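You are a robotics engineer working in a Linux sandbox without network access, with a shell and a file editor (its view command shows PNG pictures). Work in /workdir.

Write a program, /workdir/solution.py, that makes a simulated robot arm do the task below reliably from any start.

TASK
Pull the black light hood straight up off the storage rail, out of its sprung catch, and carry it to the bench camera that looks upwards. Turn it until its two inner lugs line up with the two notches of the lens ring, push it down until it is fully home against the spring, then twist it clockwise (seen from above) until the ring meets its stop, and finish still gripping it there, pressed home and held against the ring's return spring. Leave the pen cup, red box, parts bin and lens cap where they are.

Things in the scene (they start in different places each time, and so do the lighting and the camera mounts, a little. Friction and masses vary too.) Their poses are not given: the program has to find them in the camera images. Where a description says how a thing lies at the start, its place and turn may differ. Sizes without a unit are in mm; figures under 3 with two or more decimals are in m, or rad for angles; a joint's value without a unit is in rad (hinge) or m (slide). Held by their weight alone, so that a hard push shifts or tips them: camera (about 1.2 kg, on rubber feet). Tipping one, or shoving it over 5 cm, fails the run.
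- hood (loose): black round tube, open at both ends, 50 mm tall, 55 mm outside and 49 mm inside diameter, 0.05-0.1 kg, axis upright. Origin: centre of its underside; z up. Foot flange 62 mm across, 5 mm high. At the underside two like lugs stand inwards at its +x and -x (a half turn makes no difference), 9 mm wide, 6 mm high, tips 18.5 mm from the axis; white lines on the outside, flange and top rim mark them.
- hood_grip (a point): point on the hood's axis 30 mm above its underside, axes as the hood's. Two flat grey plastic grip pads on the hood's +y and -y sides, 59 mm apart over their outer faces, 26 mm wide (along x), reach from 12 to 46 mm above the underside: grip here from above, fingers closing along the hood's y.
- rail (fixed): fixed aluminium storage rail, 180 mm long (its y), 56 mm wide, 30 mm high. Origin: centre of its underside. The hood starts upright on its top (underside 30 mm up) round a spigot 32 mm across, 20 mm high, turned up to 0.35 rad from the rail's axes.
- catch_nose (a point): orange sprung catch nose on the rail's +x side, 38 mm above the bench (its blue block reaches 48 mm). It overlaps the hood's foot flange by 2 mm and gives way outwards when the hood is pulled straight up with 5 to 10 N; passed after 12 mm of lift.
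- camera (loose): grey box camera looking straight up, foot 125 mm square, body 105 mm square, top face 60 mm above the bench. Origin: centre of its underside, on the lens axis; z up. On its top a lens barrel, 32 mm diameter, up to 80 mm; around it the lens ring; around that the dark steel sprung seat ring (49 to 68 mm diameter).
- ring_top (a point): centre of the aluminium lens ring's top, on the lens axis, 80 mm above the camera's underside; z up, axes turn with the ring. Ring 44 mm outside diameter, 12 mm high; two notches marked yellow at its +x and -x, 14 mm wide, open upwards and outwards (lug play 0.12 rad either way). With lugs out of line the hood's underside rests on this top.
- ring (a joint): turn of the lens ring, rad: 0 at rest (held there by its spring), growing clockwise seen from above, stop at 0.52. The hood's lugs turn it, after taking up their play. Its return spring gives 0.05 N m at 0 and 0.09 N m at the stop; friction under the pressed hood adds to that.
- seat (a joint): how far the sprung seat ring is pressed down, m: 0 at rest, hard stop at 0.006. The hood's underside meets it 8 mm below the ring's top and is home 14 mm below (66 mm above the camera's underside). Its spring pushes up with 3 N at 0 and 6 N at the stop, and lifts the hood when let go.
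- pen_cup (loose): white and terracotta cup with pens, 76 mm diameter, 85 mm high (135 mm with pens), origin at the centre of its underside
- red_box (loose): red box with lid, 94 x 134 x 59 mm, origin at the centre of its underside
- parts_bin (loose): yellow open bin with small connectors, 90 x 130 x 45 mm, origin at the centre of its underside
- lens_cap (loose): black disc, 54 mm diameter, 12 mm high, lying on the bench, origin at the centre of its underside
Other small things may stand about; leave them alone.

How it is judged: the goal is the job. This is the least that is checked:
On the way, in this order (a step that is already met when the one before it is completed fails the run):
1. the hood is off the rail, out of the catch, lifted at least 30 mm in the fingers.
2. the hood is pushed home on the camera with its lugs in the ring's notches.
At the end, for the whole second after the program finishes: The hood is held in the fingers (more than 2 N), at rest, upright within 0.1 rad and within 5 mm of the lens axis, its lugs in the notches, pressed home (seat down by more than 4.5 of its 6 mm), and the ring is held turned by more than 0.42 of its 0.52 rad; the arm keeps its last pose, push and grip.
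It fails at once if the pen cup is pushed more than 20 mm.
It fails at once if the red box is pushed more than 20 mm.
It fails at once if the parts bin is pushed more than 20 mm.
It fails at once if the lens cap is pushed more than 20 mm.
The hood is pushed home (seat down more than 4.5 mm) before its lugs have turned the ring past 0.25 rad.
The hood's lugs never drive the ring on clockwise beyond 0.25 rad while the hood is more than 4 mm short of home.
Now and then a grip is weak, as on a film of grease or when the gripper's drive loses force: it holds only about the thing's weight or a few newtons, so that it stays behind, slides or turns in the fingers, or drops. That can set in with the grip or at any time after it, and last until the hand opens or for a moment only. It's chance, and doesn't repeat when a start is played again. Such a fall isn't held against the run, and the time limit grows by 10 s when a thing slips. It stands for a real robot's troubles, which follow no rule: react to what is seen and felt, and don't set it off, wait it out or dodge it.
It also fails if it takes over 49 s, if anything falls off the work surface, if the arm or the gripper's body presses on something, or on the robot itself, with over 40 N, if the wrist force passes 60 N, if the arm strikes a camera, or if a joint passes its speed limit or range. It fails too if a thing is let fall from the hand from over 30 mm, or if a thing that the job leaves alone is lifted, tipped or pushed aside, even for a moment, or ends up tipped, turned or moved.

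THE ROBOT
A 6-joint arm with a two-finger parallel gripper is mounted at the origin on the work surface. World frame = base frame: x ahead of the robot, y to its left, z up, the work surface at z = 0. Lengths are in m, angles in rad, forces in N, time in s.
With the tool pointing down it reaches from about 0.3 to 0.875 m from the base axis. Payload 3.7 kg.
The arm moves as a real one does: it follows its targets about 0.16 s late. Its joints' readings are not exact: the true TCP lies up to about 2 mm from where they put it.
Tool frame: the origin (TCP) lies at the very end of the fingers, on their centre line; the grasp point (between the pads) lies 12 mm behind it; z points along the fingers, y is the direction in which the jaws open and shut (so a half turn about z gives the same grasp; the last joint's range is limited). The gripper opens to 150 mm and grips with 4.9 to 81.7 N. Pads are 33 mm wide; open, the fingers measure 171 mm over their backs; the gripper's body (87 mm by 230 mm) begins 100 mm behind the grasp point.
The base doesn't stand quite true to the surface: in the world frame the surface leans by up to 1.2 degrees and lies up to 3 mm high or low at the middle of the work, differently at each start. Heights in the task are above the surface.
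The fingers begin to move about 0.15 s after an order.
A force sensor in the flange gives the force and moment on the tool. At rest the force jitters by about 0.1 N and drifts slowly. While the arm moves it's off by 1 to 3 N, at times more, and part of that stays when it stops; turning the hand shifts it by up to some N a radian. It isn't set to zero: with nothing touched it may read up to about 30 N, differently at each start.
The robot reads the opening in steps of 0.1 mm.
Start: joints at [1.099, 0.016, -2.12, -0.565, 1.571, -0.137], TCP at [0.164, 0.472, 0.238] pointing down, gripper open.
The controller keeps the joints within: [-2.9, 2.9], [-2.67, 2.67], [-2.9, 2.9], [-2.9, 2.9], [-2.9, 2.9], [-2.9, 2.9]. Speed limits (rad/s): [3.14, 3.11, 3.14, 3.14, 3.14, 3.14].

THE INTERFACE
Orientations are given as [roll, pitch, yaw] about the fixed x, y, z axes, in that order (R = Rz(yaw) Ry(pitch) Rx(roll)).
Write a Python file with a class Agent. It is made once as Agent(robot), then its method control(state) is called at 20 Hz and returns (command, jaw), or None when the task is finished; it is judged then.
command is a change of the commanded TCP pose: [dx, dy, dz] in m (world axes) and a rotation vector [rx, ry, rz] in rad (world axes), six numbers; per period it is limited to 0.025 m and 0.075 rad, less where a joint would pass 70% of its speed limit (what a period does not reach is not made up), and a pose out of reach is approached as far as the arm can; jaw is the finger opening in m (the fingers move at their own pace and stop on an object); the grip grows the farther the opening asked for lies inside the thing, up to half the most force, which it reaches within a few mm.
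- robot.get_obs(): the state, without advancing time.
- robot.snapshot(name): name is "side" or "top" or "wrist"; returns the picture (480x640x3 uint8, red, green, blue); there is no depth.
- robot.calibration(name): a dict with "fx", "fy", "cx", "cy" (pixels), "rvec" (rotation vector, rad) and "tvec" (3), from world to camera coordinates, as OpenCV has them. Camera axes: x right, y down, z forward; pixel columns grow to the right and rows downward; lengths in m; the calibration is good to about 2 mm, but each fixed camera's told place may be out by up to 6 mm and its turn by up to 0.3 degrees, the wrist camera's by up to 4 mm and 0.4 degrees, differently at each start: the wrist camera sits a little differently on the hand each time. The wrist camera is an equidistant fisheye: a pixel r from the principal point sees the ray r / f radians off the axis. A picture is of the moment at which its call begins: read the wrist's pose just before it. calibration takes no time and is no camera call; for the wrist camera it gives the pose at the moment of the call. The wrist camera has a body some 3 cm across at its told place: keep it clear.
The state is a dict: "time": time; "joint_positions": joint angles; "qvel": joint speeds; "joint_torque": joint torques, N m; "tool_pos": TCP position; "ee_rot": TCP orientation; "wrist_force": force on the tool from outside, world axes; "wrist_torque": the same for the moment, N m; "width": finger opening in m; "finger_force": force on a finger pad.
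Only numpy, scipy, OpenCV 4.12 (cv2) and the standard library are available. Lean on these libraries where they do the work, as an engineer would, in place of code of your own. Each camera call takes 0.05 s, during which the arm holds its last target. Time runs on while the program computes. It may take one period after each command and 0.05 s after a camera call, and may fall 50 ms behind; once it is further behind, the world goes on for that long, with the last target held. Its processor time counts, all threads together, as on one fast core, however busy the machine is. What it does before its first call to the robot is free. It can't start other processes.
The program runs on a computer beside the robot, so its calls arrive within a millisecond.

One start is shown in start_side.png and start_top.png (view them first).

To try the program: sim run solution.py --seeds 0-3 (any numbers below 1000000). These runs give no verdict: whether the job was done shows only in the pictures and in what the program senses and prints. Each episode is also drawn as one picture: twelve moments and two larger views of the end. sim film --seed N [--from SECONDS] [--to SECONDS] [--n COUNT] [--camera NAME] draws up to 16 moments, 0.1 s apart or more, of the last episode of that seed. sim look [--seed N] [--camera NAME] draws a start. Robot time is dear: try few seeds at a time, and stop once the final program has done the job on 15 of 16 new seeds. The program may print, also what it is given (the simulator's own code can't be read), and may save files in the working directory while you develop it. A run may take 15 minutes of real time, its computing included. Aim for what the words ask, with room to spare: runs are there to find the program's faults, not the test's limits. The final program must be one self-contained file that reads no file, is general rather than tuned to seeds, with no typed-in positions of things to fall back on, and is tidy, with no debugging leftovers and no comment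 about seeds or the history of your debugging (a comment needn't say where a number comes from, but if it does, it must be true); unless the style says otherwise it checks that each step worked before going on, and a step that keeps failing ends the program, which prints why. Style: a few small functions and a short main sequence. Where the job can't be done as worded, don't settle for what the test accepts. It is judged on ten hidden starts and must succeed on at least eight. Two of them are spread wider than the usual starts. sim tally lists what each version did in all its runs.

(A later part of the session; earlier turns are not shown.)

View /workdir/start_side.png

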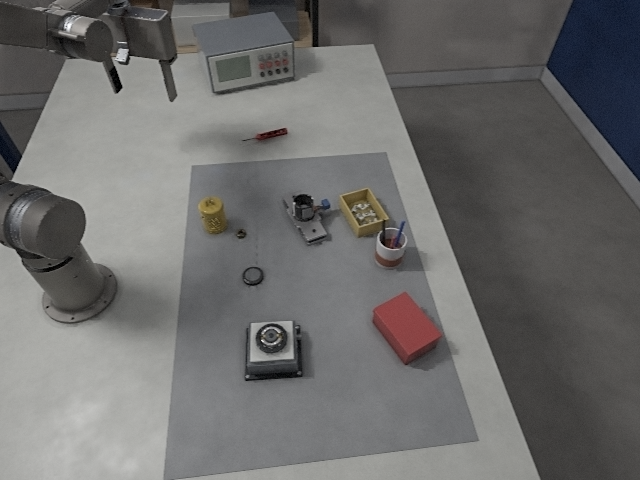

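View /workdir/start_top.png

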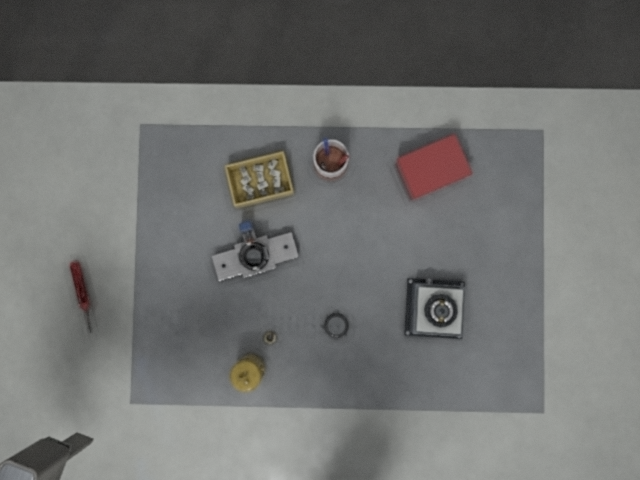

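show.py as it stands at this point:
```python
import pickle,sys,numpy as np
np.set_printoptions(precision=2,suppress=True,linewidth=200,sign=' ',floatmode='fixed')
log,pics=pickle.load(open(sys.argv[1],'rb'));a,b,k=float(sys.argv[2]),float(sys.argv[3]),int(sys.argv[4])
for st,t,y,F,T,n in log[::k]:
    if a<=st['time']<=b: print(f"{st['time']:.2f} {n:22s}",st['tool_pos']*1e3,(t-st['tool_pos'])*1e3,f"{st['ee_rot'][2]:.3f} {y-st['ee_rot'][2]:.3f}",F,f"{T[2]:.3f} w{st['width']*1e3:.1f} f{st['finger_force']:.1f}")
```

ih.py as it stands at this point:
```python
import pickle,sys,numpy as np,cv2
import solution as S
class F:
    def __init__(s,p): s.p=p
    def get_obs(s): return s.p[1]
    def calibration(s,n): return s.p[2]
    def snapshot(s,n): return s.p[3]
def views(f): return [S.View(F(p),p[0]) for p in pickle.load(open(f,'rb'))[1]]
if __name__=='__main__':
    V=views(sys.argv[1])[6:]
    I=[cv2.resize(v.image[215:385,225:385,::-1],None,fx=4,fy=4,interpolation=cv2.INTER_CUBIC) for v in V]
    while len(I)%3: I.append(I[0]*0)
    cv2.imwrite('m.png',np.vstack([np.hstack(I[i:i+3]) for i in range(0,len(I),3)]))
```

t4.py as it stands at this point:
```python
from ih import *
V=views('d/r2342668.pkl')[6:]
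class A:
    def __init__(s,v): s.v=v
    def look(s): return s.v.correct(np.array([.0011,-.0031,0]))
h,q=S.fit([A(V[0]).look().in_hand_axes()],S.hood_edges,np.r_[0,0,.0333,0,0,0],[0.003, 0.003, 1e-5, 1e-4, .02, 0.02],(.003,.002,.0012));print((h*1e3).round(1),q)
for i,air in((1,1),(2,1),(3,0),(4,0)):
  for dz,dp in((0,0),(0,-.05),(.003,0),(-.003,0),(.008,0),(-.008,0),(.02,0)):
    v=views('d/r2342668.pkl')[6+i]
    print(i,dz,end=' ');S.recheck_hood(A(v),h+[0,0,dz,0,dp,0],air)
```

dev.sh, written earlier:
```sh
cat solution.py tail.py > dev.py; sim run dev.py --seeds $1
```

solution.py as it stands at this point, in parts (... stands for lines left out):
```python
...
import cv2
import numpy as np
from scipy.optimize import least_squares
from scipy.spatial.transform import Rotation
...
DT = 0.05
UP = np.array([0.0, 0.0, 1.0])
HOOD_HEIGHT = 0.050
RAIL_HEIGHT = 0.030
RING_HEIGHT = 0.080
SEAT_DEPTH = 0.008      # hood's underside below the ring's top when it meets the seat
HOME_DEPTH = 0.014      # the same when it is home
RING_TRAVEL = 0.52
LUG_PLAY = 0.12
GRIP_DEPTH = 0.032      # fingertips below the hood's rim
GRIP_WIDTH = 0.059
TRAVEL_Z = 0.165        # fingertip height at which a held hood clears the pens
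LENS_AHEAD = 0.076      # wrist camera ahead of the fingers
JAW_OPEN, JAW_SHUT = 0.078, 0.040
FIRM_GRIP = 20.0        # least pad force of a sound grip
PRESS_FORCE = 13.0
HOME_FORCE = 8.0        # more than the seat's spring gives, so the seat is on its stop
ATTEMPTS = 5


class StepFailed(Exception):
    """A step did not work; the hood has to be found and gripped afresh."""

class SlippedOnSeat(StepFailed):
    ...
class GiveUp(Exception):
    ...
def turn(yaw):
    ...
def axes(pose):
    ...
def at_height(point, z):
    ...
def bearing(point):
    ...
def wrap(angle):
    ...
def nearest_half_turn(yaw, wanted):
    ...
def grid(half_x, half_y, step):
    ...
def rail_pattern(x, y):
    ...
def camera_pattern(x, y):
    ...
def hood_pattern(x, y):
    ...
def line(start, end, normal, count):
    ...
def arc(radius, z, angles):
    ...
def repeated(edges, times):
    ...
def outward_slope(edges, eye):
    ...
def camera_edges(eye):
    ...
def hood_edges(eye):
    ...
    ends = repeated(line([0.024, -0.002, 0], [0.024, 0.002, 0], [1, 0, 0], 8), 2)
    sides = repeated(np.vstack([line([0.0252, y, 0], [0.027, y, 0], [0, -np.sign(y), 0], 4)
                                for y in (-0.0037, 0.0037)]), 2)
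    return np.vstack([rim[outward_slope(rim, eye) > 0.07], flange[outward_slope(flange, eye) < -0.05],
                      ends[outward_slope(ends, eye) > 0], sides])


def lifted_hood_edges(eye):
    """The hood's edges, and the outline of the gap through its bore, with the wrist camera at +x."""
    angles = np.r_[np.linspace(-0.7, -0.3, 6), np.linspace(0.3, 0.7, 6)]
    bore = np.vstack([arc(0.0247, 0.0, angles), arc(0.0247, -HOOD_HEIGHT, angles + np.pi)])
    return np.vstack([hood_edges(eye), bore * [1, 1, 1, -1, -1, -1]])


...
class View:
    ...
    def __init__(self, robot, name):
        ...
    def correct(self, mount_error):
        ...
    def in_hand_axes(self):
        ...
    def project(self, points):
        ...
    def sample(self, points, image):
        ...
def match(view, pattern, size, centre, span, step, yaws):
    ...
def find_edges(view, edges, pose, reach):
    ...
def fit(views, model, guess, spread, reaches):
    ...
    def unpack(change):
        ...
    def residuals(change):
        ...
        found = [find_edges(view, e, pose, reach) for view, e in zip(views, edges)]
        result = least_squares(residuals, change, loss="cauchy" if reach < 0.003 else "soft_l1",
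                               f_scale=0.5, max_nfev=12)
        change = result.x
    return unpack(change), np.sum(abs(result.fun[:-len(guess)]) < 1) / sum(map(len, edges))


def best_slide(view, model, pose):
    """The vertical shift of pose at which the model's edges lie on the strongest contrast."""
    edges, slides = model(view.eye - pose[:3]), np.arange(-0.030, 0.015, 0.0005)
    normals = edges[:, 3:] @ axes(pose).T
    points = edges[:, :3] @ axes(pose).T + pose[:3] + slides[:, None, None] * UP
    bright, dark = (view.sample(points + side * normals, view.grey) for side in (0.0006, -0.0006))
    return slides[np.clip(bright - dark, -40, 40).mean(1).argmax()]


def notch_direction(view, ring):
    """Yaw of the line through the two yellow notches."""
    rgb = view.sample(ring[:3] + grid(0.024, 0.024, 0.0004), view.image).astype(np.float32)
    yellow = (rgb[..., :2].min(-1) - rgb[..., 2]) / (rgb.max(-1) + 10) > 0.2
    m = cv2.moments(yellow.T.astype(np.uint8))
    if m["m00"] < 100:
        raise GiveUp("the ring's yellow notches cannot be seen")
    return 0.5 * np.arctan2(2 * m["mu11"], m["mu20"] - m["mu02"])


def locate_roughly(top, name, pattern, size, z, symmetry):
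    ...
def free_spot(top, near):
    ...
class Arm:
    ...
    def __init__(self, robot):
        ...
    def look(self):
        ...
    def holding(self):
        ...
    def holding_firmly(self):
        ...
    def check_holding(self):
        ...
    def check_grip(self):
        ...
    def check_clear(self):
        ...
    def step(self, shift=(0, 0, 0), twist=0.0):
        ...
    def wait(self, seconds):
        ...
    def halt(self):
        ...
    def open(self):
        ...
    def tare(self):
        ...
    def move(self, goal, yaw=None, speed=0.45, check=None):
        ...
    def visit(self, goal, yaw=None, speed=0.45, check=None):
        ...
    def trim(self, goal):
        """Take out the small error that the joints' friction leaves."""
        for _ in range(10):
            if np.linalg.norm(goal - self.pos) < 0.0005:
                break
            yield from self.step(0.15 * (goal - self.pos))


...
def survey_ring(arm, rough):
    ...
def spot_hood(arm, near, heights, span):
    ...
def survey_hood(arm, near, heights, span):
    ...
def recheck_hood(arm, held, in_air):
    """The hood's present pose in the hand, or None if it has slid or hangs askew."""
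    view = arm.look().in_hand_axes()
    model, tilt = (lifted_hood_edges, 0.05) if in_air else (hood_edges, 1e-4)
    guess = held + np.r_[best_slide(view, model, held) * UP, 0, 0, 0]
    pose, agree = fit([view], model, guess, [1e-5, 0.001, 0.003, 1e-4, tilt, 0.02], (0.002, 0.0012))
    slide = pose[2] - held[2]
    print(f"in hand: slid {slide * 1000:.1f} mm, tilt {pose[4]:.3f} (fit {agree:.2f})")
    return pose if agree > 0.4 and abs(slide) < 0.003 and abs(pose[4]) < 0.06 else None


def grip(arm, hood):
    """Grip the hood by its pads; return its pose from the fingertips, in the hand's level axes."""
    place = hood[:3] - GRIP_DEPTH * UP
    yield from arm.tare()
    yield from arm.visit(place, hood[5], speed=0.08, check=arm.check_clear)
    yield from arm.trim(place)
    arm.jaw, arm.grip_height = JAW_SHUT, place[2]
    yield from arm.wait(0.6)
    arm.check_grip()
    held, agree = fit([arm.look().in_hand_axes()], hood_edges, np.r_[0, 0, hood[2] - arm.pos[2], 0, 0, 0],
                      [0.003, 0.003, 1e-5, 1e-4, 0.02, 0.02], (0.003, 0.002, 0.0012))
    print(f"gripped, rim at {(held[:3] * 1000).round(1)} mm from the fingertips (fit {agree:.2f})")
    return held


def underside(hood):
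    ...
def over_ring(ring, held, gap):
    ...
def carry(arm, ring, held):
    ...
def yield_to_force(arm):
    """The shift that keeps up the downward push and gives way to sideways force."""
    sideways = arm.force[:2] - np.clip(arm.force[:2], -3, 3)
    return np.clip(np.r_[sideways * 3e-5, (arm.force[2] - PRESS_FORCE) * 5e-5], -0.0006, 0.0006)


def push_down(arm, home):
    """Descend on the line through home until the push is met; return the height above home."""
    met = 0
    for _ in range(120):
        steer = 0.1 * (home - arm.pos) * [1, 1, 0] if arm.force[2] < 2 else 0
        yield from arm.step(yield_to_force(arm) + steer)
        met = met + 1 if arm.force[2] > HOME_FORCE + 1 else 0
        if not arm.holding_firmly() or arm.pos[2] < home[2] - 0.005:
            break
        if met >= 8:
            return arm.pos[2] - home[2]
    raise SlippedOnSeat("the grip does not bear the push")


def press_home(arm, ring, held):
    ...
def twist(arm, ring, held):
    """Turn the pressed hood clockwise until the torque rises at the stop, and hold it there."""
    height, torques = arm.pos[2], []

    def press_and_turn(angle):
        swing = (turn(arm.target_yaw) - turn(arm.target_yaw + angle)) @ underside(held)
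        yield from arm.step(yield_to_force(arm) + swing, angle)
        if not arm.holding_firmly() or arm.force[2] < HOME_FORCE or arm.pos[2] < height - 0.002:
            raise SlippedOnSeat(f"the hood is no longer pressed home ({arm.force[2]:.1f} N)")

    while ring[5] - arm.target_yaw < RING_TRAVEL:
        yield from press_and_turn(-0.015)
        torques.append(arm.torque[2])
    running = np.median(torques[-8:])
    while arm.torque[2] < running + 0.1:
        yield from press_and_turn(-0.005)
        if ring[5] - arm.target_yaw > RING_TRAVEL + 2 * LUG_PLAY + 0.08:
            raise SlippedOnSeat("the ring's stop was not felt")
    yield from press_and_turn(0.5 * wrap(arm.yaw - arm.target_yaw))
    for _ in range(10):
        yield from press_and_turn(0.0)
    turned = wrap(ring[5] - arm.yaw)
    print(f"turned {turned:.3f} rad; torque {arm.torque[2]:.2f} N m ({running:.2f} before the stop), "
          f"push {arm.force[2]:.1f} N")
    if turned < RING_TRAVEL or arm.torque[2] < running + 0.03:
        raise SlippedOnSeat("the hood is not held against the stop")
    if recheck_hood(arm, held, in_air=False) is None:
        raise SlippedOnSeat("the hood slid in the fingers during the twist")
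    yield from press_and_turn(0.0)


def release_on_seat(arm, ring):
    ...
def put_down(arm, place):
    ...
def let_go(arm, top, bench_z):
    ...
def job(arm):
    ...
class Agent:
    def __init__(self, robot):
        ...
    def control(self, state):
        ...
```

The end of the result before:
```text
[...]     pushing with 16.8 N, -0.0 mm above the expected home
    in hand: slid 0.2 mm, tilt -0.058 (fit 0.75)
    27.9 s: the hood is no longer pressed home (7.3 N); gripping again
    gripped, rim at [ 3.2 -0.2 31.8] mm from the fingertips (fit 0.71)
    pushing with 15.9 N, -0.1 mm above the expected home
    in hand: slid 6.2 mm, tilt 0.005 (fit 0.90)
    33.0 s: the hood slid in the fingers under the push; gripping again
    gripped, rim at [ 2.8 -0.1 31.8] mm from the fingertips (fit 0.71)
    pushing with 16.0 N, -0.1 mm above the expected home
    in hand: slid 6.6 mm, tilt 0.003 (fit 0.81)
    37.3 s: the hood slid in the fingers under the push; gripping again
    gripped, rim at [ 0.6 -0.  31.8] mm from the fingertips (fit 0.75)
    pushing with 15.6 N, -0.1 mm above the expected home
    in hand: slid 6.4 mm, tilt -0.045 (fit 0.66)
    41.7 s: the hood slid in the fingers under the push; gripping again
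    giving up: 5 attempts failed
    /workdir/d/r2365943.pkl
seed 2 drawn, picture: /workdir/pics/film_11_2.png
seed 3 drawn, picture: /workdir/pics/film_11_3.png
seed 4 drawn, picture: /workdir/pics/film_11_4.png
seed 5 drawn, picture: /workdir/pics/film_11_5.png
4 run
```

```bash
cd /workdir; python3 show.py d/r2365943.pkl 18.6 28.2 1 | cut -c1-170 | awk 'NR<45 || NR%3==0'; python3 ih.py d/r2365943.pkl
```

View /workdir/m.png

```text
18.62 press_home/push_down   [ 485.08  164.84   91.37] [ 0.00 -0.39 -2.65] -0.730 -0.000 [ 0.08  0.06  1.19] 0.001 w58.9 f40.7
18.67 press_home/push_down   [ 485.07  164.83   90.74] [ 0.03 -0.39 -2.62] -0.729 -0.000 [-0.09 -0.32  0.50] 0.005 w58.9 f40.7
18.72 press_home/push_down   [ 485.09  164.82   90.17] [ 0.00 -0.39 -2.65] -0.729 -0.000 [-0.04 -0.05  0.93] 0.007 w58.9 f40.7
18.77 press_home/push_down   [ 485.11  164.83   89.58] [-0.01 -0.41 -2.66] -0.729 -0.000 [ 0.27 -0.30  1.09] -0.007 w58.9 f40.7
18.82 press_home/push_down   [ 485.08  164.83   88.96] [ 0.03 -0.43 -2.63] -0.729 -0.000 [ 0.28 -0.18  0.51] 0.003 w58.9 f40.7
18.87 press_home/push_down   [ 485.09  164.83   88.39] [ 0.02 -0.44 -2.66] -0.729 -0.000 [ 0.32 -0.23  0.74] -0.002 w58.9 f40.7
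18.92 press_home/push_down   [ 485.09  164.83   87.78] [ 0.02 -0.45 -2.66] -0.729 -0.000 [ 0.24 -0.18  0.91] 0.001 w58.9 f40.7
18.97 press_home/push_down   [ 485.15  164.84   87.24] [-0.03 -0.46 -2.58] -0.729 -0.001 [-0.46 -0.25  3.70] -0.006 w58.9 f40.7
19.02 press_home/push_down   [ 485.35  164.82   86.81] [-0.23 -0.44 -2.61] -0.729 -0.000 [-0.52  0.17  3.82] 0.002 w58.9 f40.7
19.07 press_home/push_down   [ 485.44  164.82   86.33] [-0.33 -0.44 -2.57] -0.729 -0.000 [-0.98  0.07  4.27] -0.002 w58.9 f40.7
19.12 press_home/push_down   [ 485.47  164.77   85.81] [-0.36 -0.39 -2.50] -0.729 -0.000 [-0.67  0.03  3.94] -0.008 w58.9 f40.7
19.17 press_home/push_down   [ 485.51  164.76   85.33] [-0.40 -0.39 -2.44] -0.729 -0.000 [-1.02  0.27  4.48] -0.003 w58.9 f40.7
19.22 press_home/push_down   [ 485.51  164.74   84.84] [-0.39 -0.36 -2.36] -0.730 -0.000 [-0.44  0.69  4.91] 0.005 w58.9 f40.7
19.27 press_home/push_down   [ 485.54  164.71   84.40] [-0.43 -0.33 -2.31] -0.730 -0.000 [-0.39  0.59  5.23] -0.005 w58.9 f40.7
19.32 press_home/push_down   [ 485.53  164.69   83.93] [-0.42 -0.31 -2.23] -0.730 -0.000 [-0.39  0.49  5.33] -0.019 w58.9 f40.7
19.37 press_home/push_down   [ 485.53  164.67   83.49] [-0.42 -0.29 -2.15] -0.730 -0.000 [ 0.20  0.99  5.59] -0.031 w58.9 f40.7
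19.42 press_home/push_down   [ 485.52  164.66   83.07] [-0.41 -0.28 -2.08] -0.730 -0.000 [ 0.08  0.71  6.09] -0.042 w58.9 f40.7
19.47 press_home/push_down   [ 485.54  164.65   82.68] [-0.43 -0.27 -2.04] -0.730 -0.000 [ 0.16  1.12  5.85] -0.043 w58.9 f40.7
19.52 press_home/push_down   [ 485.54  164.65   82.29] [-0.43 -0.27 -2.02] -0.730 -0.000 [ 0.56  0.71  5.83] -0.043 w58.9 f40.7
19.57 press_home/push_down   [ 485.54  164.64   81.91] [-0.43 -0.26 -1.96] -0.730 -0.000 [ 0.62  0.79  6.52] -0.042 w58.9 f40.7
19.62 press_home/push_down   [ 485.55  164.61   81.55] [-0.44 -0.24 -1.91] -0.730 -0.000 [ 0.55  1.31  6.64] -0.054 w58.9 f40.7
19.67 press_home/push_down   [ 485.56  164.62   81.20] [-0.44 -0.24 -1.80] -0.730 0.000 [ 0.40  0.84  8.40] -0.040 w58.9 f40.7
19.72 press_home/push_down   [ 485.73  164.61   81.08] [-0.62 -0.23 -1.57] -0.730 0.000 [-2.62 -0.82 15.15] -0.024 w58.9 f40.6
19.77 press_home/push_down   [ 485.96  164.64   81.07] [-0.87 -0.26 -1.38] -0.730 0.000 [-3.74 -0.88 16.70] -0.015 w58.9 f40.6
19.82 press_home/push_down   [ 486.09  164.63   81.04] [-1.06 -0.25 -1.01] -0.730 0.000 [-4.93 -1.52 19.56] -0.010 w58.9 f40.6
19.87 press_home/push_down   [ 486.10  164.61   81.01] [-1.15 -0.23 -0.61] -0.730 -0.000 [-5.82 -1.73 20.40] -0.008 w58.9 f40.6
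19.92 press_home/push_down   [ 486.10  164.63   81.03] [-1.23 -0.25 -0.28] -0.730 -0.000 [-5.58 -1.53 20.15] -0.010 w58.9 f40.6
19.97 press_home/push_down   [ 486.10  164.63   81.01] [-1.31 -0.25  0.11] -0.730 -0.000 [-5.73 -1.46 20.39] -0.002 w58.9 f40.6
20.02 press_home/push_down   [ 486.11  164.63   81.05] [-1.39 -0.26  0.36] -0.730 -0.000 [-5.19 -1.83 18.89] -0.006 w58.9 f40.6
20.07 twist/press_and_turn   [ 486.03  164.63   81.10] [-1.33 -0.27  0.38] -0.730 -0.015 [-2.58 -0.24 14.30] -0.014 w58.9 f40.6
20.17 release_on_seat/halt   [ 485.75  164.56   81.27] [ 0.00  0.00  0.00] -0.730 -0.000 [ 1.97  0.09  7.59] -0.020 w58.9 f40.7
20.22 release_on_seat/move   [ 485.62  164.53   81.28] [ 0.13  0.04 -0.01] -0.731 0.001 [ 1.85 -0.15  7.02] -0.004 w58.9 f40.7
20.27 release_on_seat/move   [ 485.48  164.47   81.22] [ 0.27  0.09  0.05] -0.734 0.004 [ 1.75 -0.53  8.06] -0.012 w58.9 f40.7
20.32 release_on_seat/move   [ 485.53  164.47   81.23] [ 0.22  0.10  0.05] -0.733 0.004 [ 0.70 -0.67  8.23] -0.015 w58.9 f40.7
20.37 release_on_seat/move   [ 485.55  164.48   81.22] [ 0.20  0.08  0.06] -0.732 0.002 [-0.36 -0.49  8.23] -0.023 w58.9 f40.7
20.42 release_on_seat/open/wait [ 485.60  164.51   81.23] [ 0.15  0.06  0.05] -0.731 0.001 [-0.64 -0.83  8.00] -0.028 w58.9 f40.7
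20.47 release_on_seat/open/wait [ 485.59  164.51   81.22] [ 0.17  0.05  0.06] -0.731 0.001 [-0.66 -0.25  8.24] -0.028 w58.9 f40.7
20.52 release_on_seat/open/wait [ 485.58  164.53   81.18] [ 0.18  0.03  0.09] -0.730 0.001 [-0.44  0.08  7.94] -0.031 w58.9 f40.7
20.57 release_on_seat/open/wait [ 485.61  164.52   81.21] [ 0.14  0.05  0.06] -0.730 0.000 [-0.50 -0.43  8.36] -0.036 w58.9 f40.7
20.62 release_on_seat/open/wait [ 485.39  164.47   81.02] [ 0.36  0.10  0.26] -0.730 0.000 [ 1.36 -0.44  2.27] -0.015 w62.7 f0.0
20.67 release_on_seat/open/wait [ 485.12  164.42   80.80] [ 0.63  0.14  0.47] -0.730 0.000 [ 0.16 -0.79  1.19] -0.023 w69.9 f0.0
20.72 release_on_seat/open/wait [ 485.04  164.40   80.74] [ 0.71  0.16  0.53] -0.730 0.000 [ 0.34 -0.75  1.43] -0.007 w75.1 f0.0
20.77 release_on_seat/open/wait [ 485.04  164.38   80.73] [ 0.72  0.18  0.54] -0.730 0.000 [ 0.45 -0.61  1.39] -0.005 w77.0 f0.0
20.82 release_on_seat/open/wait [ 485.09  164.40   80.75] [ 0.66  0.16  0.52] -0.730 0.000 [ 0.29 -0.93  1.27] -0.012 w77.6 f0.0
20.87 release_on_seat/open/wait [ 485.24  164.44   80.84] [ 0.51  0.13  0.44] -0.730 0.000 [ 0.41 -0.59  1.49] -0.005 w77.9 f0.0
21.02 grip/tare              [ 485.57  164.50   81.04] [ 0.18  0.06  0.23] -0.730 0.000 [-0.03 -0.92  1.71] -0.008 w77.9 f0.0
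21.17 grip/visit/move        [ 485.64  164.52   81.08] [-0.37  0.37  1.70] -0.730 0.000 [ 0.36 -0.14  0.00] -0.009 w77.9 f0.0
21.32 grip/visit/move        [ 485.16  164.42   81.44] [-1.21  1.36  5.47] -0.730 0.000 [ 1.21  0.39 -0.56] -0.015 w77.9 f0.0
21.47 grip/visit/wait        [ 484.57  164.98   85.38] [-0.76  0.88  1.94] -0.730 0.001 [ 0.70  0.46 -0.74] -0.020 w77.9 f0.0
21.62 grip/visit/wait        [ 484.34  165.72   87.65] [-0.52  0.14 -0.33] -0.730 0.000 [ 0.30  0.12 -0.82] -0.011 w77.9 f0.0
21.77 grip/wait              [ 484.01  165.90   87.54] [-0.20 -0.04 -0.23] -0.730 0.000 [ 0.41  0.22 -0.84] -0.018 w77.9 f0.0
21.92 grip/wait              [ 483.94  165.95   87.51] [-0.13 -0.09 -0.20] -0.730 0.000 [ 0.53  0.30 -1.09] -0.011 w74.2 f0.0
22.07 grip/wait              [ 483.92  166.01   87.49] [-0.10 -0.15 -0.18] -0.730 0.000 [ 0.41  0.14 -0.82] -0.022 w58.9 f40.8
22.22 grip/wait              [ 483.93  166.00   87.50] [-0.12 -0.14 -0.18] -0.730 0.000 [ 0.60  0.03 -0.92] -0.024 w58.9 f40.8
22.42 press_home/trim        [ 483.90  166.02   87.48] [-0.85  0.45 -0.16] -0.730 -0.000 [ 0.71 -0.00 -0.83] -0.026 w58.9 f40.8
22.57 press_home/trim        [ 483.80  166.44   87.61] [-1.88  0.84 -0.31] -0.730 0.000 [ 0.49  0.02 -1.59] -0.008 w58.9 f40.8
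22.72 press_home/trim        [ 482.56  167.20   87.52] [-1.39  0.57 -0.26] -0.730 0.000 [ 0.67  0.38 -0.28] -0.014 w58.9 f40.8
22.87 press_home/tare        [ 481.59  167.76   87.52] [-0.61  0.16 -0.26] -0.730 -0.000 [ 0.65  0.20 -0.19] -0.025 w58.9 f40.8
23.02 press_home/tare        [ 481.20  168.01   87.50] [-0.22 -0.10 -0.25] -0.730 0.000 [ 0.84  0.19 -0.22] -0.022 w58.9 f40.8
23.17 press_home/push_down   [ 481.15  168.07   87.53] [-0.12 -0.16 -2.07] -0.730 0.000 [-0.09 -0.38 -0.62] 0.001 w58.9 f40.8
23.32 press_home/push_down   [ 481.49  168.15   87.28] [-0.44 -0.27 -3.57] -0.730 -0.000 [-1.46  0.35  1.65] 0.012 w58.9 f40.8
23.47 press_home/push_down   [ 481.57  168.18   85.33] [-0.53 -0.30 -3.16] -0.730 0.000 [-0.66  0.84  3.14] 0.020 w58.9 f40.8
23.62 press_home/push_down   [ 481.58  168.21   83.46] [-0.53 -0.33 -2.74] -0.730 0.000 [-1.21  0.60  3.41] 0.012 w58.9 f40.8
23.77 press_home/push_down   [ 481.54  168.25   81.89] [-0.49 -0.36 -2.51] -0.730 0.000 [-0.55  0.75  4.37] 0.027 w58.9 f40.8
23.92 press_home/push_down   [ 482.29  168.32   81.36] [-1.36 -0.44 -1.96] -0.730 0.000 [-5.02 -1.11 16.67] 0.012 w58.9 f40.7
24.07 press_home/push_down   [ 482.67  168.36   81.35] [-1.94 -0.48 -1.25] -0.730 0.000 [-5.14 -1.46 17.46] 0.022 w58.9 f40.7
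24.22 twist/press_and_turn   [ 482.69  168.37   81.36] [-2.10 -0.45 -0.60] -0.730 -0.015 [-4.85 -1.28 16.81] 0.020 w58.9 f40.7
24.42 twist/press_and_turn   [ 482.40  168.31   81.45] [-1.71 -0.28 -1.31] -0.739 -0.051 [ 0.05 -0.36  9.15] 0.083 w58.9 f40.8
24.57 twist/press_and_turn   [ 482.35  168.29   81.43] [-1.56 -0.17 -1.83] -0.774 -0.060 [-0.57 -0.39  9.28] 0.072 w58.9 f40.7
24.72 twist/press_and_turn   [ 482.37  168.35   81.41] [-1.46 -0.13 -2.07] -0.818 -0.062 [-2.71 -0.99 13.64] 0.110 w58.9 f40.7
24.87 twist/press_and_turn   [ 482.63  168.42   81.37] [-1.61 -0.11 -1.64] -0.862 -0.062 [-2.66 -2.32 15.83] 0.103 w58.9 f40.7
25.02 twist/press_and_turn   [ 482.63  168.44   81.36] [-1.50 -0.04 -1.14] -0.907 -0.062 [-3.08 -1.84 16.70] 0.102 w58.9 f40.7
25.17 twist/press_and_turn   [ 482.65  168.48   81.37] [-1.39  0.01 -0.63] -0.952 -0.062 [-2.32 -2.63 16.16] 0.058 w58.9 f40.7
25.32 twist/press_and_turn   [ 482.56  168.53   81.41] [-1.18  0.04 -0.47] -0.997 -0.062 [-1.09 -1.53 12.19] 0.064 w58.9 f40.7
25.47 twist/press_and_turn   [ 482.54  168.56   81.45] [-1.03  0.07 -0.88] -1.042 -0.062 [ 0.82 -1.19  9.86] 0.039 w58.9 f40.7
25.62 twist/press_and_turn   [ 482.63  168.62   81.52] [-0.98  0.08 -1.49] -1.087 -0.062 [ 0.53 -1.19  9.22] 0.026 w58.9 f40.7
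25.77 twist/press_and_turn   [ 482.73  168.65   81.49] [-0.96  0.11 -1.89] -1.132 -0.062 [ 0.47 -1.60 11.78] 0.026 w58.9 f40.7
25.92 twist/press_and_turn   [ 483.07  168.75   81.40] [-1.16  0.07 -1.50] -1.177 -0.062 [-2.86 -2.61 16.13] 0.023 w58.9 f40.7
26.07 twist/press_and_turn   [ 483.21  168.79   81.46] [-1.22  0.05 -1.16] -1.222 -0.042 [-3.00 -3.01 15.22] 0.009 w58.9 f40.7
26.22 twist/press_and_turn   [ 483.30  168.84   81.50] [-1.26  0.01 -1.03] -1.254 -0.025 [-2.08 -2.45 14.18] -0.014 w58.9 f40.7
26.37 twist/press_and_turn   [ 483.34  168.84   81.48] [-1.26  0.02 -0.89] -1.273 -0.022 [-1.92 -2.32 14.06] -0.001 w58.9 f40.7
26.52 twist/press_and_turn   [ 483.39  168.83   81.47] [-1.26  0.05 -0.72] -1.289 -0.021 [-2.06 -2.36 14.48] -0.017 w58.9 f40.7
26.67 twist/press_and_turn   [ 483.43  168.85   81.47] [-1.25  0.04 -0.49] -1.304 -0.021 [-1.80 -2.33 14.53] -0.006 w58.9 f40.7
26.82 twist/press_and_turn   [ 483.36  168.87   81.52] [-1.14  0.03 -0.62] -1.319 -0.021 [-1.48 -2.45 11.89] -0.001 w58.9 f40.7
26.97 twist/press_and_turn   [ 483.39  168.86   81.55] [-1.12  0.05 -0.89] -1.334 -0.021 [-0.82 -2.35 11.21] -0.003 w58.9 f40.7
27.12 twist/press_and_turn   [ 483.40  168.86   81.55] [-1.08  0.06 -1.21] -1.349 -0.021 [-0.25 -2.59 11.11] -0.026 w58.9 f40.7
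27.27 twist/press_and_turn   [ 483.40  168.85   81.54] [-1.03  0.09 -1.53] -1.364 -0.021 [-0.16 -2.32 10.52] 0.049 w58.9 f40.7
27.42 twist/press_and_turn   [ 483.51  168.89   81.53] [-1.15  0.04 -1.70] -1.378 -0.003 [-1.78 -3.36 13.29] 0.187 w58.9 f40.7
27.57 twist/press_and_turn   [ 483.59  168.91   81.46] [-1.35 -0.04 -1.13] -1.381 -0.000 [-4.97 -3.72 17.19] 0.220 w58.9 f40.7
27.72 twist/press_and_turn   [ 483.58  168.91   81.45] [-1.55 -0.12 -0.52] -1.381 -0.000 [-5.31 -3.76 16.75] 0.204 w58.9 f40.7
27.87 twist/press_and_turn   [ 483.52  168.89   81.56] [-1.60 -0.14 -0.50] -1.381 -0.000 [-1.12 -2.89 10.33] 0.190 w58.9 f40.7
28.02 release_on_seat/move   [ 483.47  168.88   81.64] [ 0.01 -0.02 -0.03] -1.381 0.018 [ 1.77 -2.30  7.53] 0.157 w58.9 f40.7
28.17 release_on_seat/move   [ 483.62  168.93   81.54] [-0.14 -0.07  0.07] -1.369 0.093 [-3.49 -2.56 10.23] -0.055 w58.9 f40.7
```

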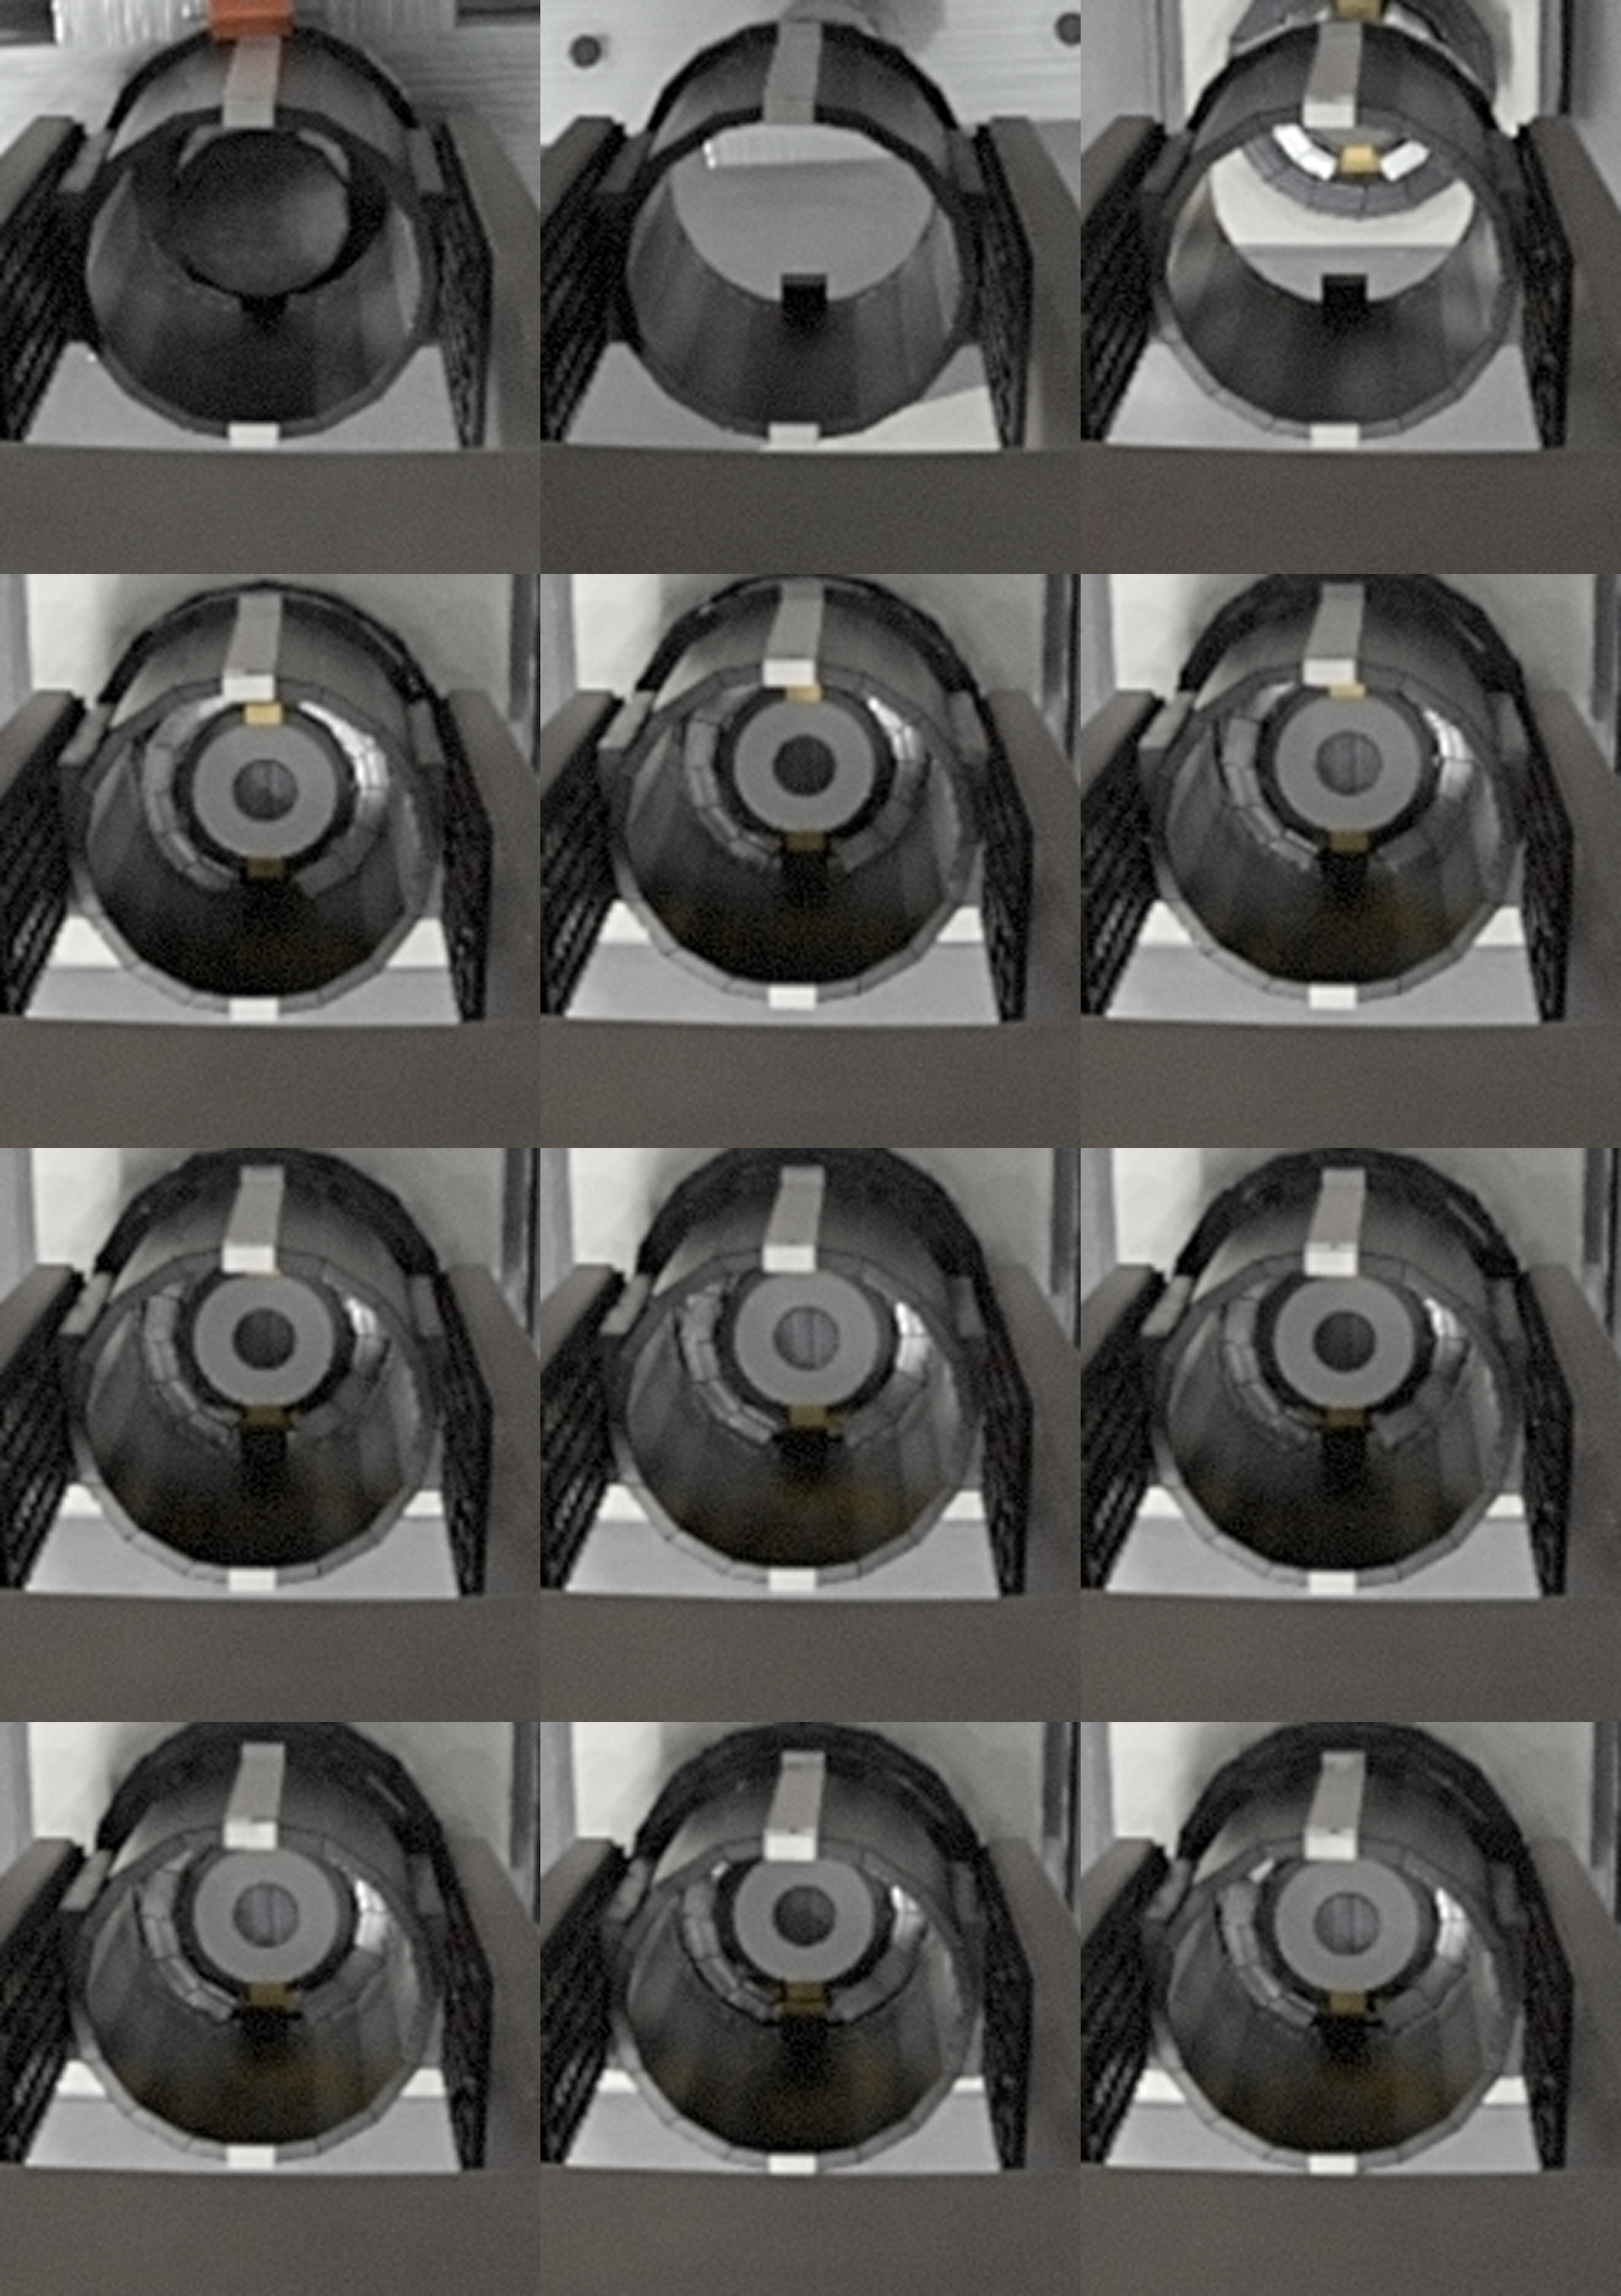

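```bash
cd /workdir; cat > t5.py <<'E'
from ih import *
np.set_printoptions(precision=2,suppress=True,linewidth=200)
for f,e,z in(('d/r2342668.pkl',(.0011,-.0031),.0333),('d/r2363344.pkl',(.0021,.0006),.0321),('d/r2363270.pkl',(-.0008,-.0007),.0322),('d/r2363406.pkl',(-.0013,-.0005),.0321),('d/r2365943.pkl',(-.0039,.0009),.0321)):
    V=views(f);v=V[7].correct(np.r_[e,0]).in_hand_axes()
    h,q=S.fit([v],S.lifted_hood_edges,np.r_[0,0,z,0,0,0],[.003,.003,1e-5,1e-4,.05,.02],(.003,.002,.0012))
    print(f,h*1e3,q,S.underside(h)*1e3)
    a=np.r_[np.linspace(-.7,-.3,10),np.linspace(.3,.7,10)];neg=[1,1,1,-1,-1,-1]
    G=dict(farrim=S.arc(.0278,0,a+np.pi),flange=S.arc(.0312,-.05,a),nearbore=S.arc(.0247,0,a)*neg,farbore=S.arc(.0247,-.05,a+np.pi)*neg,lug=S.line([-.0185,-.003,-.044],[-.0185,.003,-.044],[1,0,0],8),lugb=S.line([-.0185,-.003,-.05],[-.0185,.003,-.05],[1,0,0],8),mark=S.line([-.024,-.002,0],[-.024,.002,0],[-1,0,0],8))
    for k,g in G.items():
        p,px,ac=S.find_edges(v,g,h,.0025);d=px-v.project(p@S.axes(h).T+h[:3])
        print('  ',k,np.median(d[:,1]).round(2),end='')
    print()
    # ring plate tilt
    pose=None
E
python3 t5.py
```

```text
d/r2342668.pkl [ 0.07 -0.09 33.3   0.01 34.83  0.87] 0.978494623655914 [ -1.67  -0.09 -16.67]
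   farrim -0.15   flange 0.07   nearbore 0.0   farbore -0.39   lug -3.35   lugb -0.43   mark 0.49
d/r2363344.pkl [-0.31  0.13 32.1   0.   23.64 -3.83] 0.9042553191489362 [ -1.49   0.13 -17.89]
   farrim -0.13   flange 0.28   nearbore -0.08   farbore -0.43   lug -0.43   lugb -0.07   mark 0.64
d/r2363270.pkl [-0.09 -0.38 32.2   0.01 -3.58 -1.03] 0.9574468085106383 [  0.09  -0.38 -17.8 ]
   farrim -0.2   flange 0.0   nearbore 0.18   farbore -0.06   lug -1.73   lugb -0.28   mark -0.08
d/r2363406.pkl [-0.23  0.06 32.1  -0.   28.7   4.16] 0.946236559139785 [ -1.66   0.05 -17.88]
   farrim -0.14   flange 0.2   nearbore 0.0   farbore -0.32   lug -3.36   lugb -0.43   mark 1.72
d/r2365943.pkl [-0.19  0.06 32.1   0.01 26.96 -4.26] 0.8064516129032258 [ -1.54   0.07 -17.88]
   farrim -0.27   flange 0.15   nearbore -0.0   farbore -0.39   lug nan   lugb -0.58   mark 0.83
numpy/_core/fromnumeric.py:3860: RuntimeWarning: Mean of empty slice.
  return _methods._mean(a, axis=axis, dtype=dtype,
numpy/_core/_methods.py:144: RuntimeWarning: invalid value encountered in scalar divide
  ret = ret.dtype.type(ret / rcount)
```

```bash
cd /workdir; python3 - <<'E'
s=open('solution.py').read()
def rep(a,b):
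    global s
    assert s.count(a)==1,a
    s=s.replace(a,b)
rep('''def lifted_hood_edges''','''def rim_edges(eye):
    """Those of the hood's edges that nothing under the hood can be mistaken for."""
    edges = hood_edges(eye)
    return edges[edges[:, 2] == 0]


def lifted_hood_edges''')
a=s.index('def best_slide');b=s.index('def notch_direction')
s=s[:a]+'''def slide_to_contrast(view, model, pose, direction, limits):
    """The pose, slid along direction to where the model's edges lie on the strongest contrast."""
    edges, shifts = model(view.eye - pose[:3]), np.outer(np.arange(*limits, 0.0004), direction)
    normals = edges[:, 3:] @ axes(pose).T
    points = edges[:, :3] @ axes(pose).T + pose[:3] + shifts[:, None]
    bright, dark = (view.sample(points + side * normals, view.grey) for side in (0.0006, -0.0006))
    return pose + np.r_[shifts[np.clip(bright - dark, -40, 40).mean(1).argmax()], 0, 0, 0]


'''+s[b:]
rep('''    model, tilt = (lifted_hood_edges, 0.05) if in_air else (hood_edges, 1e-4)
    guess = held + np.r_[best_slide(view, model, held) * UP, 0, 0, 0]
''','''    model, tilt, least = (lifted_hood_edges, 0.05, 0.6) if in_air else (rim_edges, 1e-4, 0.4)
    guess = slide_to_contrast(view, model, held, UP, (-0.030, 0.015))
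''')
rep("agree > 0.4 and abs(slide) < 0.003 and abs(pose[4]) < 0.06","agree > least and abs(slide) < 0.003 and abs(pose[4]) < 0.08")
a=s.index('    held, agree = fit([arm.look().in_hand');b=s.index('    print(f"gripped')
s=s[:a]+'''    view, held = arm.look().in_hand_axes(), np.r_[0, 0, hood[2] - arm.pos[2], 0, 0, 0]
    held = slide_to_contrast(view, rim_edges, held, [1, 0, 0], (-0.005, 0.005))
    held, agree = fit([view], rim_edges, held, [0.002, 0.002, 1e-5, 1e-4, 1e-4, 0.02], (0.002, 0.0012))
'''+s[b:]
rep('''    """The shift that keeps up the downward push and gives way to sideways force."""
    sideways = arm.force[:2] - np.clip(arm.force[:2], -3, 3)
    return np.clip(np.r_[sideways * 3e-5, (arm.force[2] - PRESS_FORCE) * 5e-5], -0.0006, 0.0006)
''','''    """The shift that brings the force back within bounds: little sideways, a firm push down."""
    excess = arm.force - np.clip(arm.force, [-5, -5, PUSH_RANGE[0]], [5, 5, PUSH_RANGE[1]])
    return np.clip(excess * [2e-5, 2e-5, 4e-5 if excess[2] < 0 else 2e-5], -0.0006, 0.0006)
''')
rep("PRESS_FORCE = 13.0\nHOME_FORCE = 8.0 ","PUSH_RANGE = 14.0, 19.0\nHOME_FORCE = 7.5 ")
rep("HOME_FORCE + 1 else","HOME_FORCE + 3 else")
rep("met >= 8","met >= 6")
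rep("range(120)","range(140)")
a=s.index('    while ring[5] - arm.target_yaw < RING_TRAVEL:');b=s.index('    for _ in range(10):\n        yield from press_and')
s=s[:a]+'''    while True:
        ordered = ring[5] - arm.target_yaw
        if ordered > RING_TRAVEL + 2 * LUG_PLAY + 0.08:
            raise SlippedOnSeat("the ring's stop was not felt")
        yield from press_and_turn(-0.015 if ordered < RING_TRAVEL + 0.03 else -0.005)
        torques.append(arm.torque[2])
        if ordered > RING_TRAVEL:
            running = np.median(torques[-14:-4])
            if np.mean(torques[-2:]) > running + 0.1:
                break
    yield from press_and_turn(0.4 * wrap(arm.yaw - arm.target_yaw))
'''+s[b:]
rep("running + 0.03:","running + 0.05:")
open('solution.py','w').write(s)
E
cat > t4.py <<'E'
from ih import *
f='d/r2365943.pkl';e=np.array([-.0039,.0009,0])
V=views(f)
for i in (6,10,12,14,16):
    v=V[i].correct(e).in_hand_axes();h=np.r_[0,0,.032,0,0,0]
    h=S.slide_to_contrast(v,S.rim_edges,h,[1,0,0],(-.005,.005));h,q=S.fit([v],S.rim_edges,h,[0.002, 0.002, 1e-5, 1e-4, 1e-4, 0.02], (0.002, 0.0012));print((h*1e3).round(1),q)
    class A:
        def look(s): return V[i+1].correct(e)
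    S.recheck_hood(A(),h,i==6)
E
python3 t4.py; sh dev.sh 5-9
```

```text
[-0.6 -0.  32.  -0.  -0.  -4.3] 1.0
in hand: slid -0.7 mm, tilt 0.023 (fit 0.86)
[  1.4   0.   32.    0.   -0.  -10.5] 1.0
in hand: slid 0.1 mm, tilt 0.000 (fit 1.00)
[ -0.3   0.1  32.    0.    0.  -10.2] 1.0
in hand: slid 0.1 mm, tilt -0.000 (fit 1.00)
[ -0.8   0.1  32.    0.    0.  -16.3] 1.0
in hand: slid 0.1 mm, tilt 0.000 (fit 1.00)
[ -2.5   0.1  32.    0.   -0.  -15. ] 0.9791666666666666
in hand: slid 0.1 mm, tilt -0.000 (fit 0.98)
seed 5: ran (29.91 s, 0.11 s of it while the program computed)
  peaks (forces smoothed over 0.04 s; joint_speed as a share of its limit): {'wrist_N': 24.71, 'joint_speed': 0.37}
  printed:
    rail near [ 0.373 -0.273] (match 0.69)
    camera near [0.484 0.168] (match 0.79)
    ring at [0.4838 0.1658 0.0773], yaw -0.728 (fit 0.97); wrist camera off by [-0.0039  0.0009]
    hood at [ 0.3749 -0.2738  0.0697], yaw -0.304 (fit 0.98)
    gripped, rim at [-0.6 -0.  32.1] mm from the fingertips (fit 1.00)
    in hand: slid -1.0 mm, tilt 0.026 (fit 0.99)
    in hand: slid 0.6 mm, tilt 0.024 (fit 0.96)
    20.6 s: the grip does not bear the push; gripping again
    gripped, rim at [ 0.7  0.1 31.8] mm from the fingertips (fit 1.00)
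    pushing with 17.9 N, -0.2 mm above the expected home
    in hand: slid -0.0 mm, tilt 0.000 (fit 1.00)
    turned 0.682 rad; torque 0.25 N m (0.05 before the stop), push 16.1 N
    in hand: slid 0.3 mm, tilt -0.000 (fit 0.96)
    done: the hood is held home against the ring's stop
    /workdir/d/r2377124.pkl
seed 6: ran (28.25 s, 0.05 s of it while the program computed)
  peaks (forces smoothed over 0.04 s; joint_speed as a share of its limit): {'wrist_N': 21.95, 'joint_speed': 0.37}
  printed:
    rail near [0.505 0.315] (match 0.58)
    camera near [ 0.643 -0.243] (match 0.76)
    ring at [ 0.6448 -0.2391  0.0809], yaw -0.273 (fit 0.98); wrist camera off by [-0.0003  0.0007]
    hood at [0.5089 0.3176 0.0844], yaw -0.489 (fit 0.93)
    gripped, rim at [-0.4 -0.1 32.1] mm from the fingertips (fit 0.98)
    in hand: slid -1.1 mm, tilt 0.032 (fit 0.91)
    in hand: slid -0.1 mm, tilt 0.033 (fit 0.90)
    pushing with 17.3 N, -1.6 mm above the expected home
    in hand: slid 0.4 mm, tilt 0.033 (fit 0.88)
    turned 0.651 rad; torque 0.43 N m (0.27 before the stop), push 17.5 N
    in hand: slid 0.5 mm, tilt 0.033 (fit 0.92)
    done: the hood is held home against the ring's stop
    /workdir/d/r2375600.pkl
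seed 7: ran (34.61 s, 0.06 s of it while the program computed)
  peaks (forces smoothed over 0.04 s; joint_speed as a share of its limit): {'wrist_N': 24.0, 'joint_speed': 0.37}
  printed:
    rail near [ 0.4   -0.219] (match 0.52)
    camera near [0.586 0.174] (match 0.76)
    ring at [0.5866 0.1766 0.0817], yaw 0.520 (fit 0.97); wrist camera off by [ 0.0001 -0.0012]
    hood at [ 0.4007 -0.2142  0.0729], yaw -0.496 (fit 0.96)
    gripped, rim at [-0.3 -0.1 32.2] mm from the fingertips (fit 1.00)
    in hand: slid -0.5 mm, tilt 0.019 (fit 0.89)
    in hand: slid 0.2 mm, tilt 0.022 (fit 0.83)
    pushing with 16.9 N, -1.4 mm above the expected home
    in hand: slid 0.3 mm, tilt 0.022 (fit 0.98)
    turned 0.621 rad; torque 0.19 N m (0.16 before the stop), push 18.1 N
    24.2 s: the hood is not held against the stop; gripping again
    gripped, rim at [ 1.3 -0.  32.1] mm from the fingertips (fit 1.00)
    pushing with 14.4 N, -0.1 mm above the expected home
    in hand: slid 0.2 mm, tilt 0.000 (fit 1.00)
    turned 0.669 rad; torque 0.31 N m (0.13 before the stop), push 18.2 N
    in hand: slid 0.3 mm, tilt 0.000 (fit 0.98)
    done: the hood is held home against the ring's stop
    /workdir/d/r2376670.pkl
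seed 8: ran (26.2 s, 0.05 s of it while the program computed)
  peaks (forces smoothed over 0.04 s; joint_speed as a share of its limit): {'wrist_N': 26.6, 'joint_speed': 0.39}
  printed:
    rail near [0.466 0.321] (match 0.60)
    camera near [ 0.427 -0.126] (match 0.68)
    ring at [ 0.4288 -0.1203  0.0797], yaw -0.184 (fit 0.98); wrist camera off by [ 0.0003 -0.0011]
    hood at [0.4663 0.322  0.0778], yaw 0.127 (fit 0.95)
    gripped, rim at [-0.6  0.6 32.1] mm from the fingertips (fit 0.88)
    in hand: slid -0.8 mm, tilt 0.031 (fit 0.89)
    in hand: slid 0.1 mm, tilt 0.029 (fit 0.88)
    pushing with 25.2 N, -1.1 mm above the expected home
    in hand: slid 0.3 mm, tilt 0.029 (fit 1.00)
    turned 0.676 rad; torque 0.42 N m (0.23 before the stop), push 18.6 N
    in hand: slid 0.1 mm, tilt 0.029 (fit 0.90)
    done: the hood is held home against the ring's stop
    /workdir/d/r2375447.pkl
seed 9: ran (38.26 s, 0.06 s of it while the program computed)
  peaks (forces smoothed over 0.04 s; joint_speed as a share of its limit): {'wrist_N': 21.89, 'joint_speed': 0.4}
  printed:
    rail near [ 0.454 -0.282] (match 0.66)
    camera near [0.655 0.114] (match 0.77)
    ring at [0.6471 0.1122 0.0763], yaw 0.645 (fit 0.98); wrist camera off by [-0.0016  0.0017]
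    hood at [ 0.447  -0.2818  0.0825], yaw -0.010 (fit 0.92)
    gripped, rim at [-0.9  0.5 32.2] mm from the fingertips (fit 1.00)
    in hand: slid -0.7 mm, tilt 0.024 (fit 0.97)
    14.6 s: the grip gave way (opening 59.0 mm, 14.6 N); starting over
    hood at [ 0.5619 -0.1163  0.0503], yaw -0.004 (fit 0.95)
    gripped, rim at [-0.7  0.4 32.2] mm from the fingertips (fit 0.98)
    in hand: slid -0.7 mm, tilt 0.026 (fit 0.96)
    in hand: slid -0.1 mm, tilt 0.025 (fit 0.73)
    pushing with 15.2 N, 0.4 mm above the expected home
    in hand: slid 0.1 mm, tilt 0.025 (fit 0.85)
    turned 0.631 rad; torque 0.43 N m (0.23 before the stop), push 20.6 N
    in hand: slid 0.3 mm, tilt 0.025 (fit 0.96)
    done: the hood is held home against the ring's stop
    /workdir/d/r2379335.pkl
seed 5 drawn, picture: /workdir/pics/film_16_5.png
seed 6 drawn, picture: /workdir/pics/film_16_6.png
seed 7 drawn, picture: /workdir/pics/film_16_7.png
seed 8 drawn, picture: /workdir/pics/film_16_8.png
seed 9 drawn, picture: /workdir/pics/film_16_9.png
5 run
```

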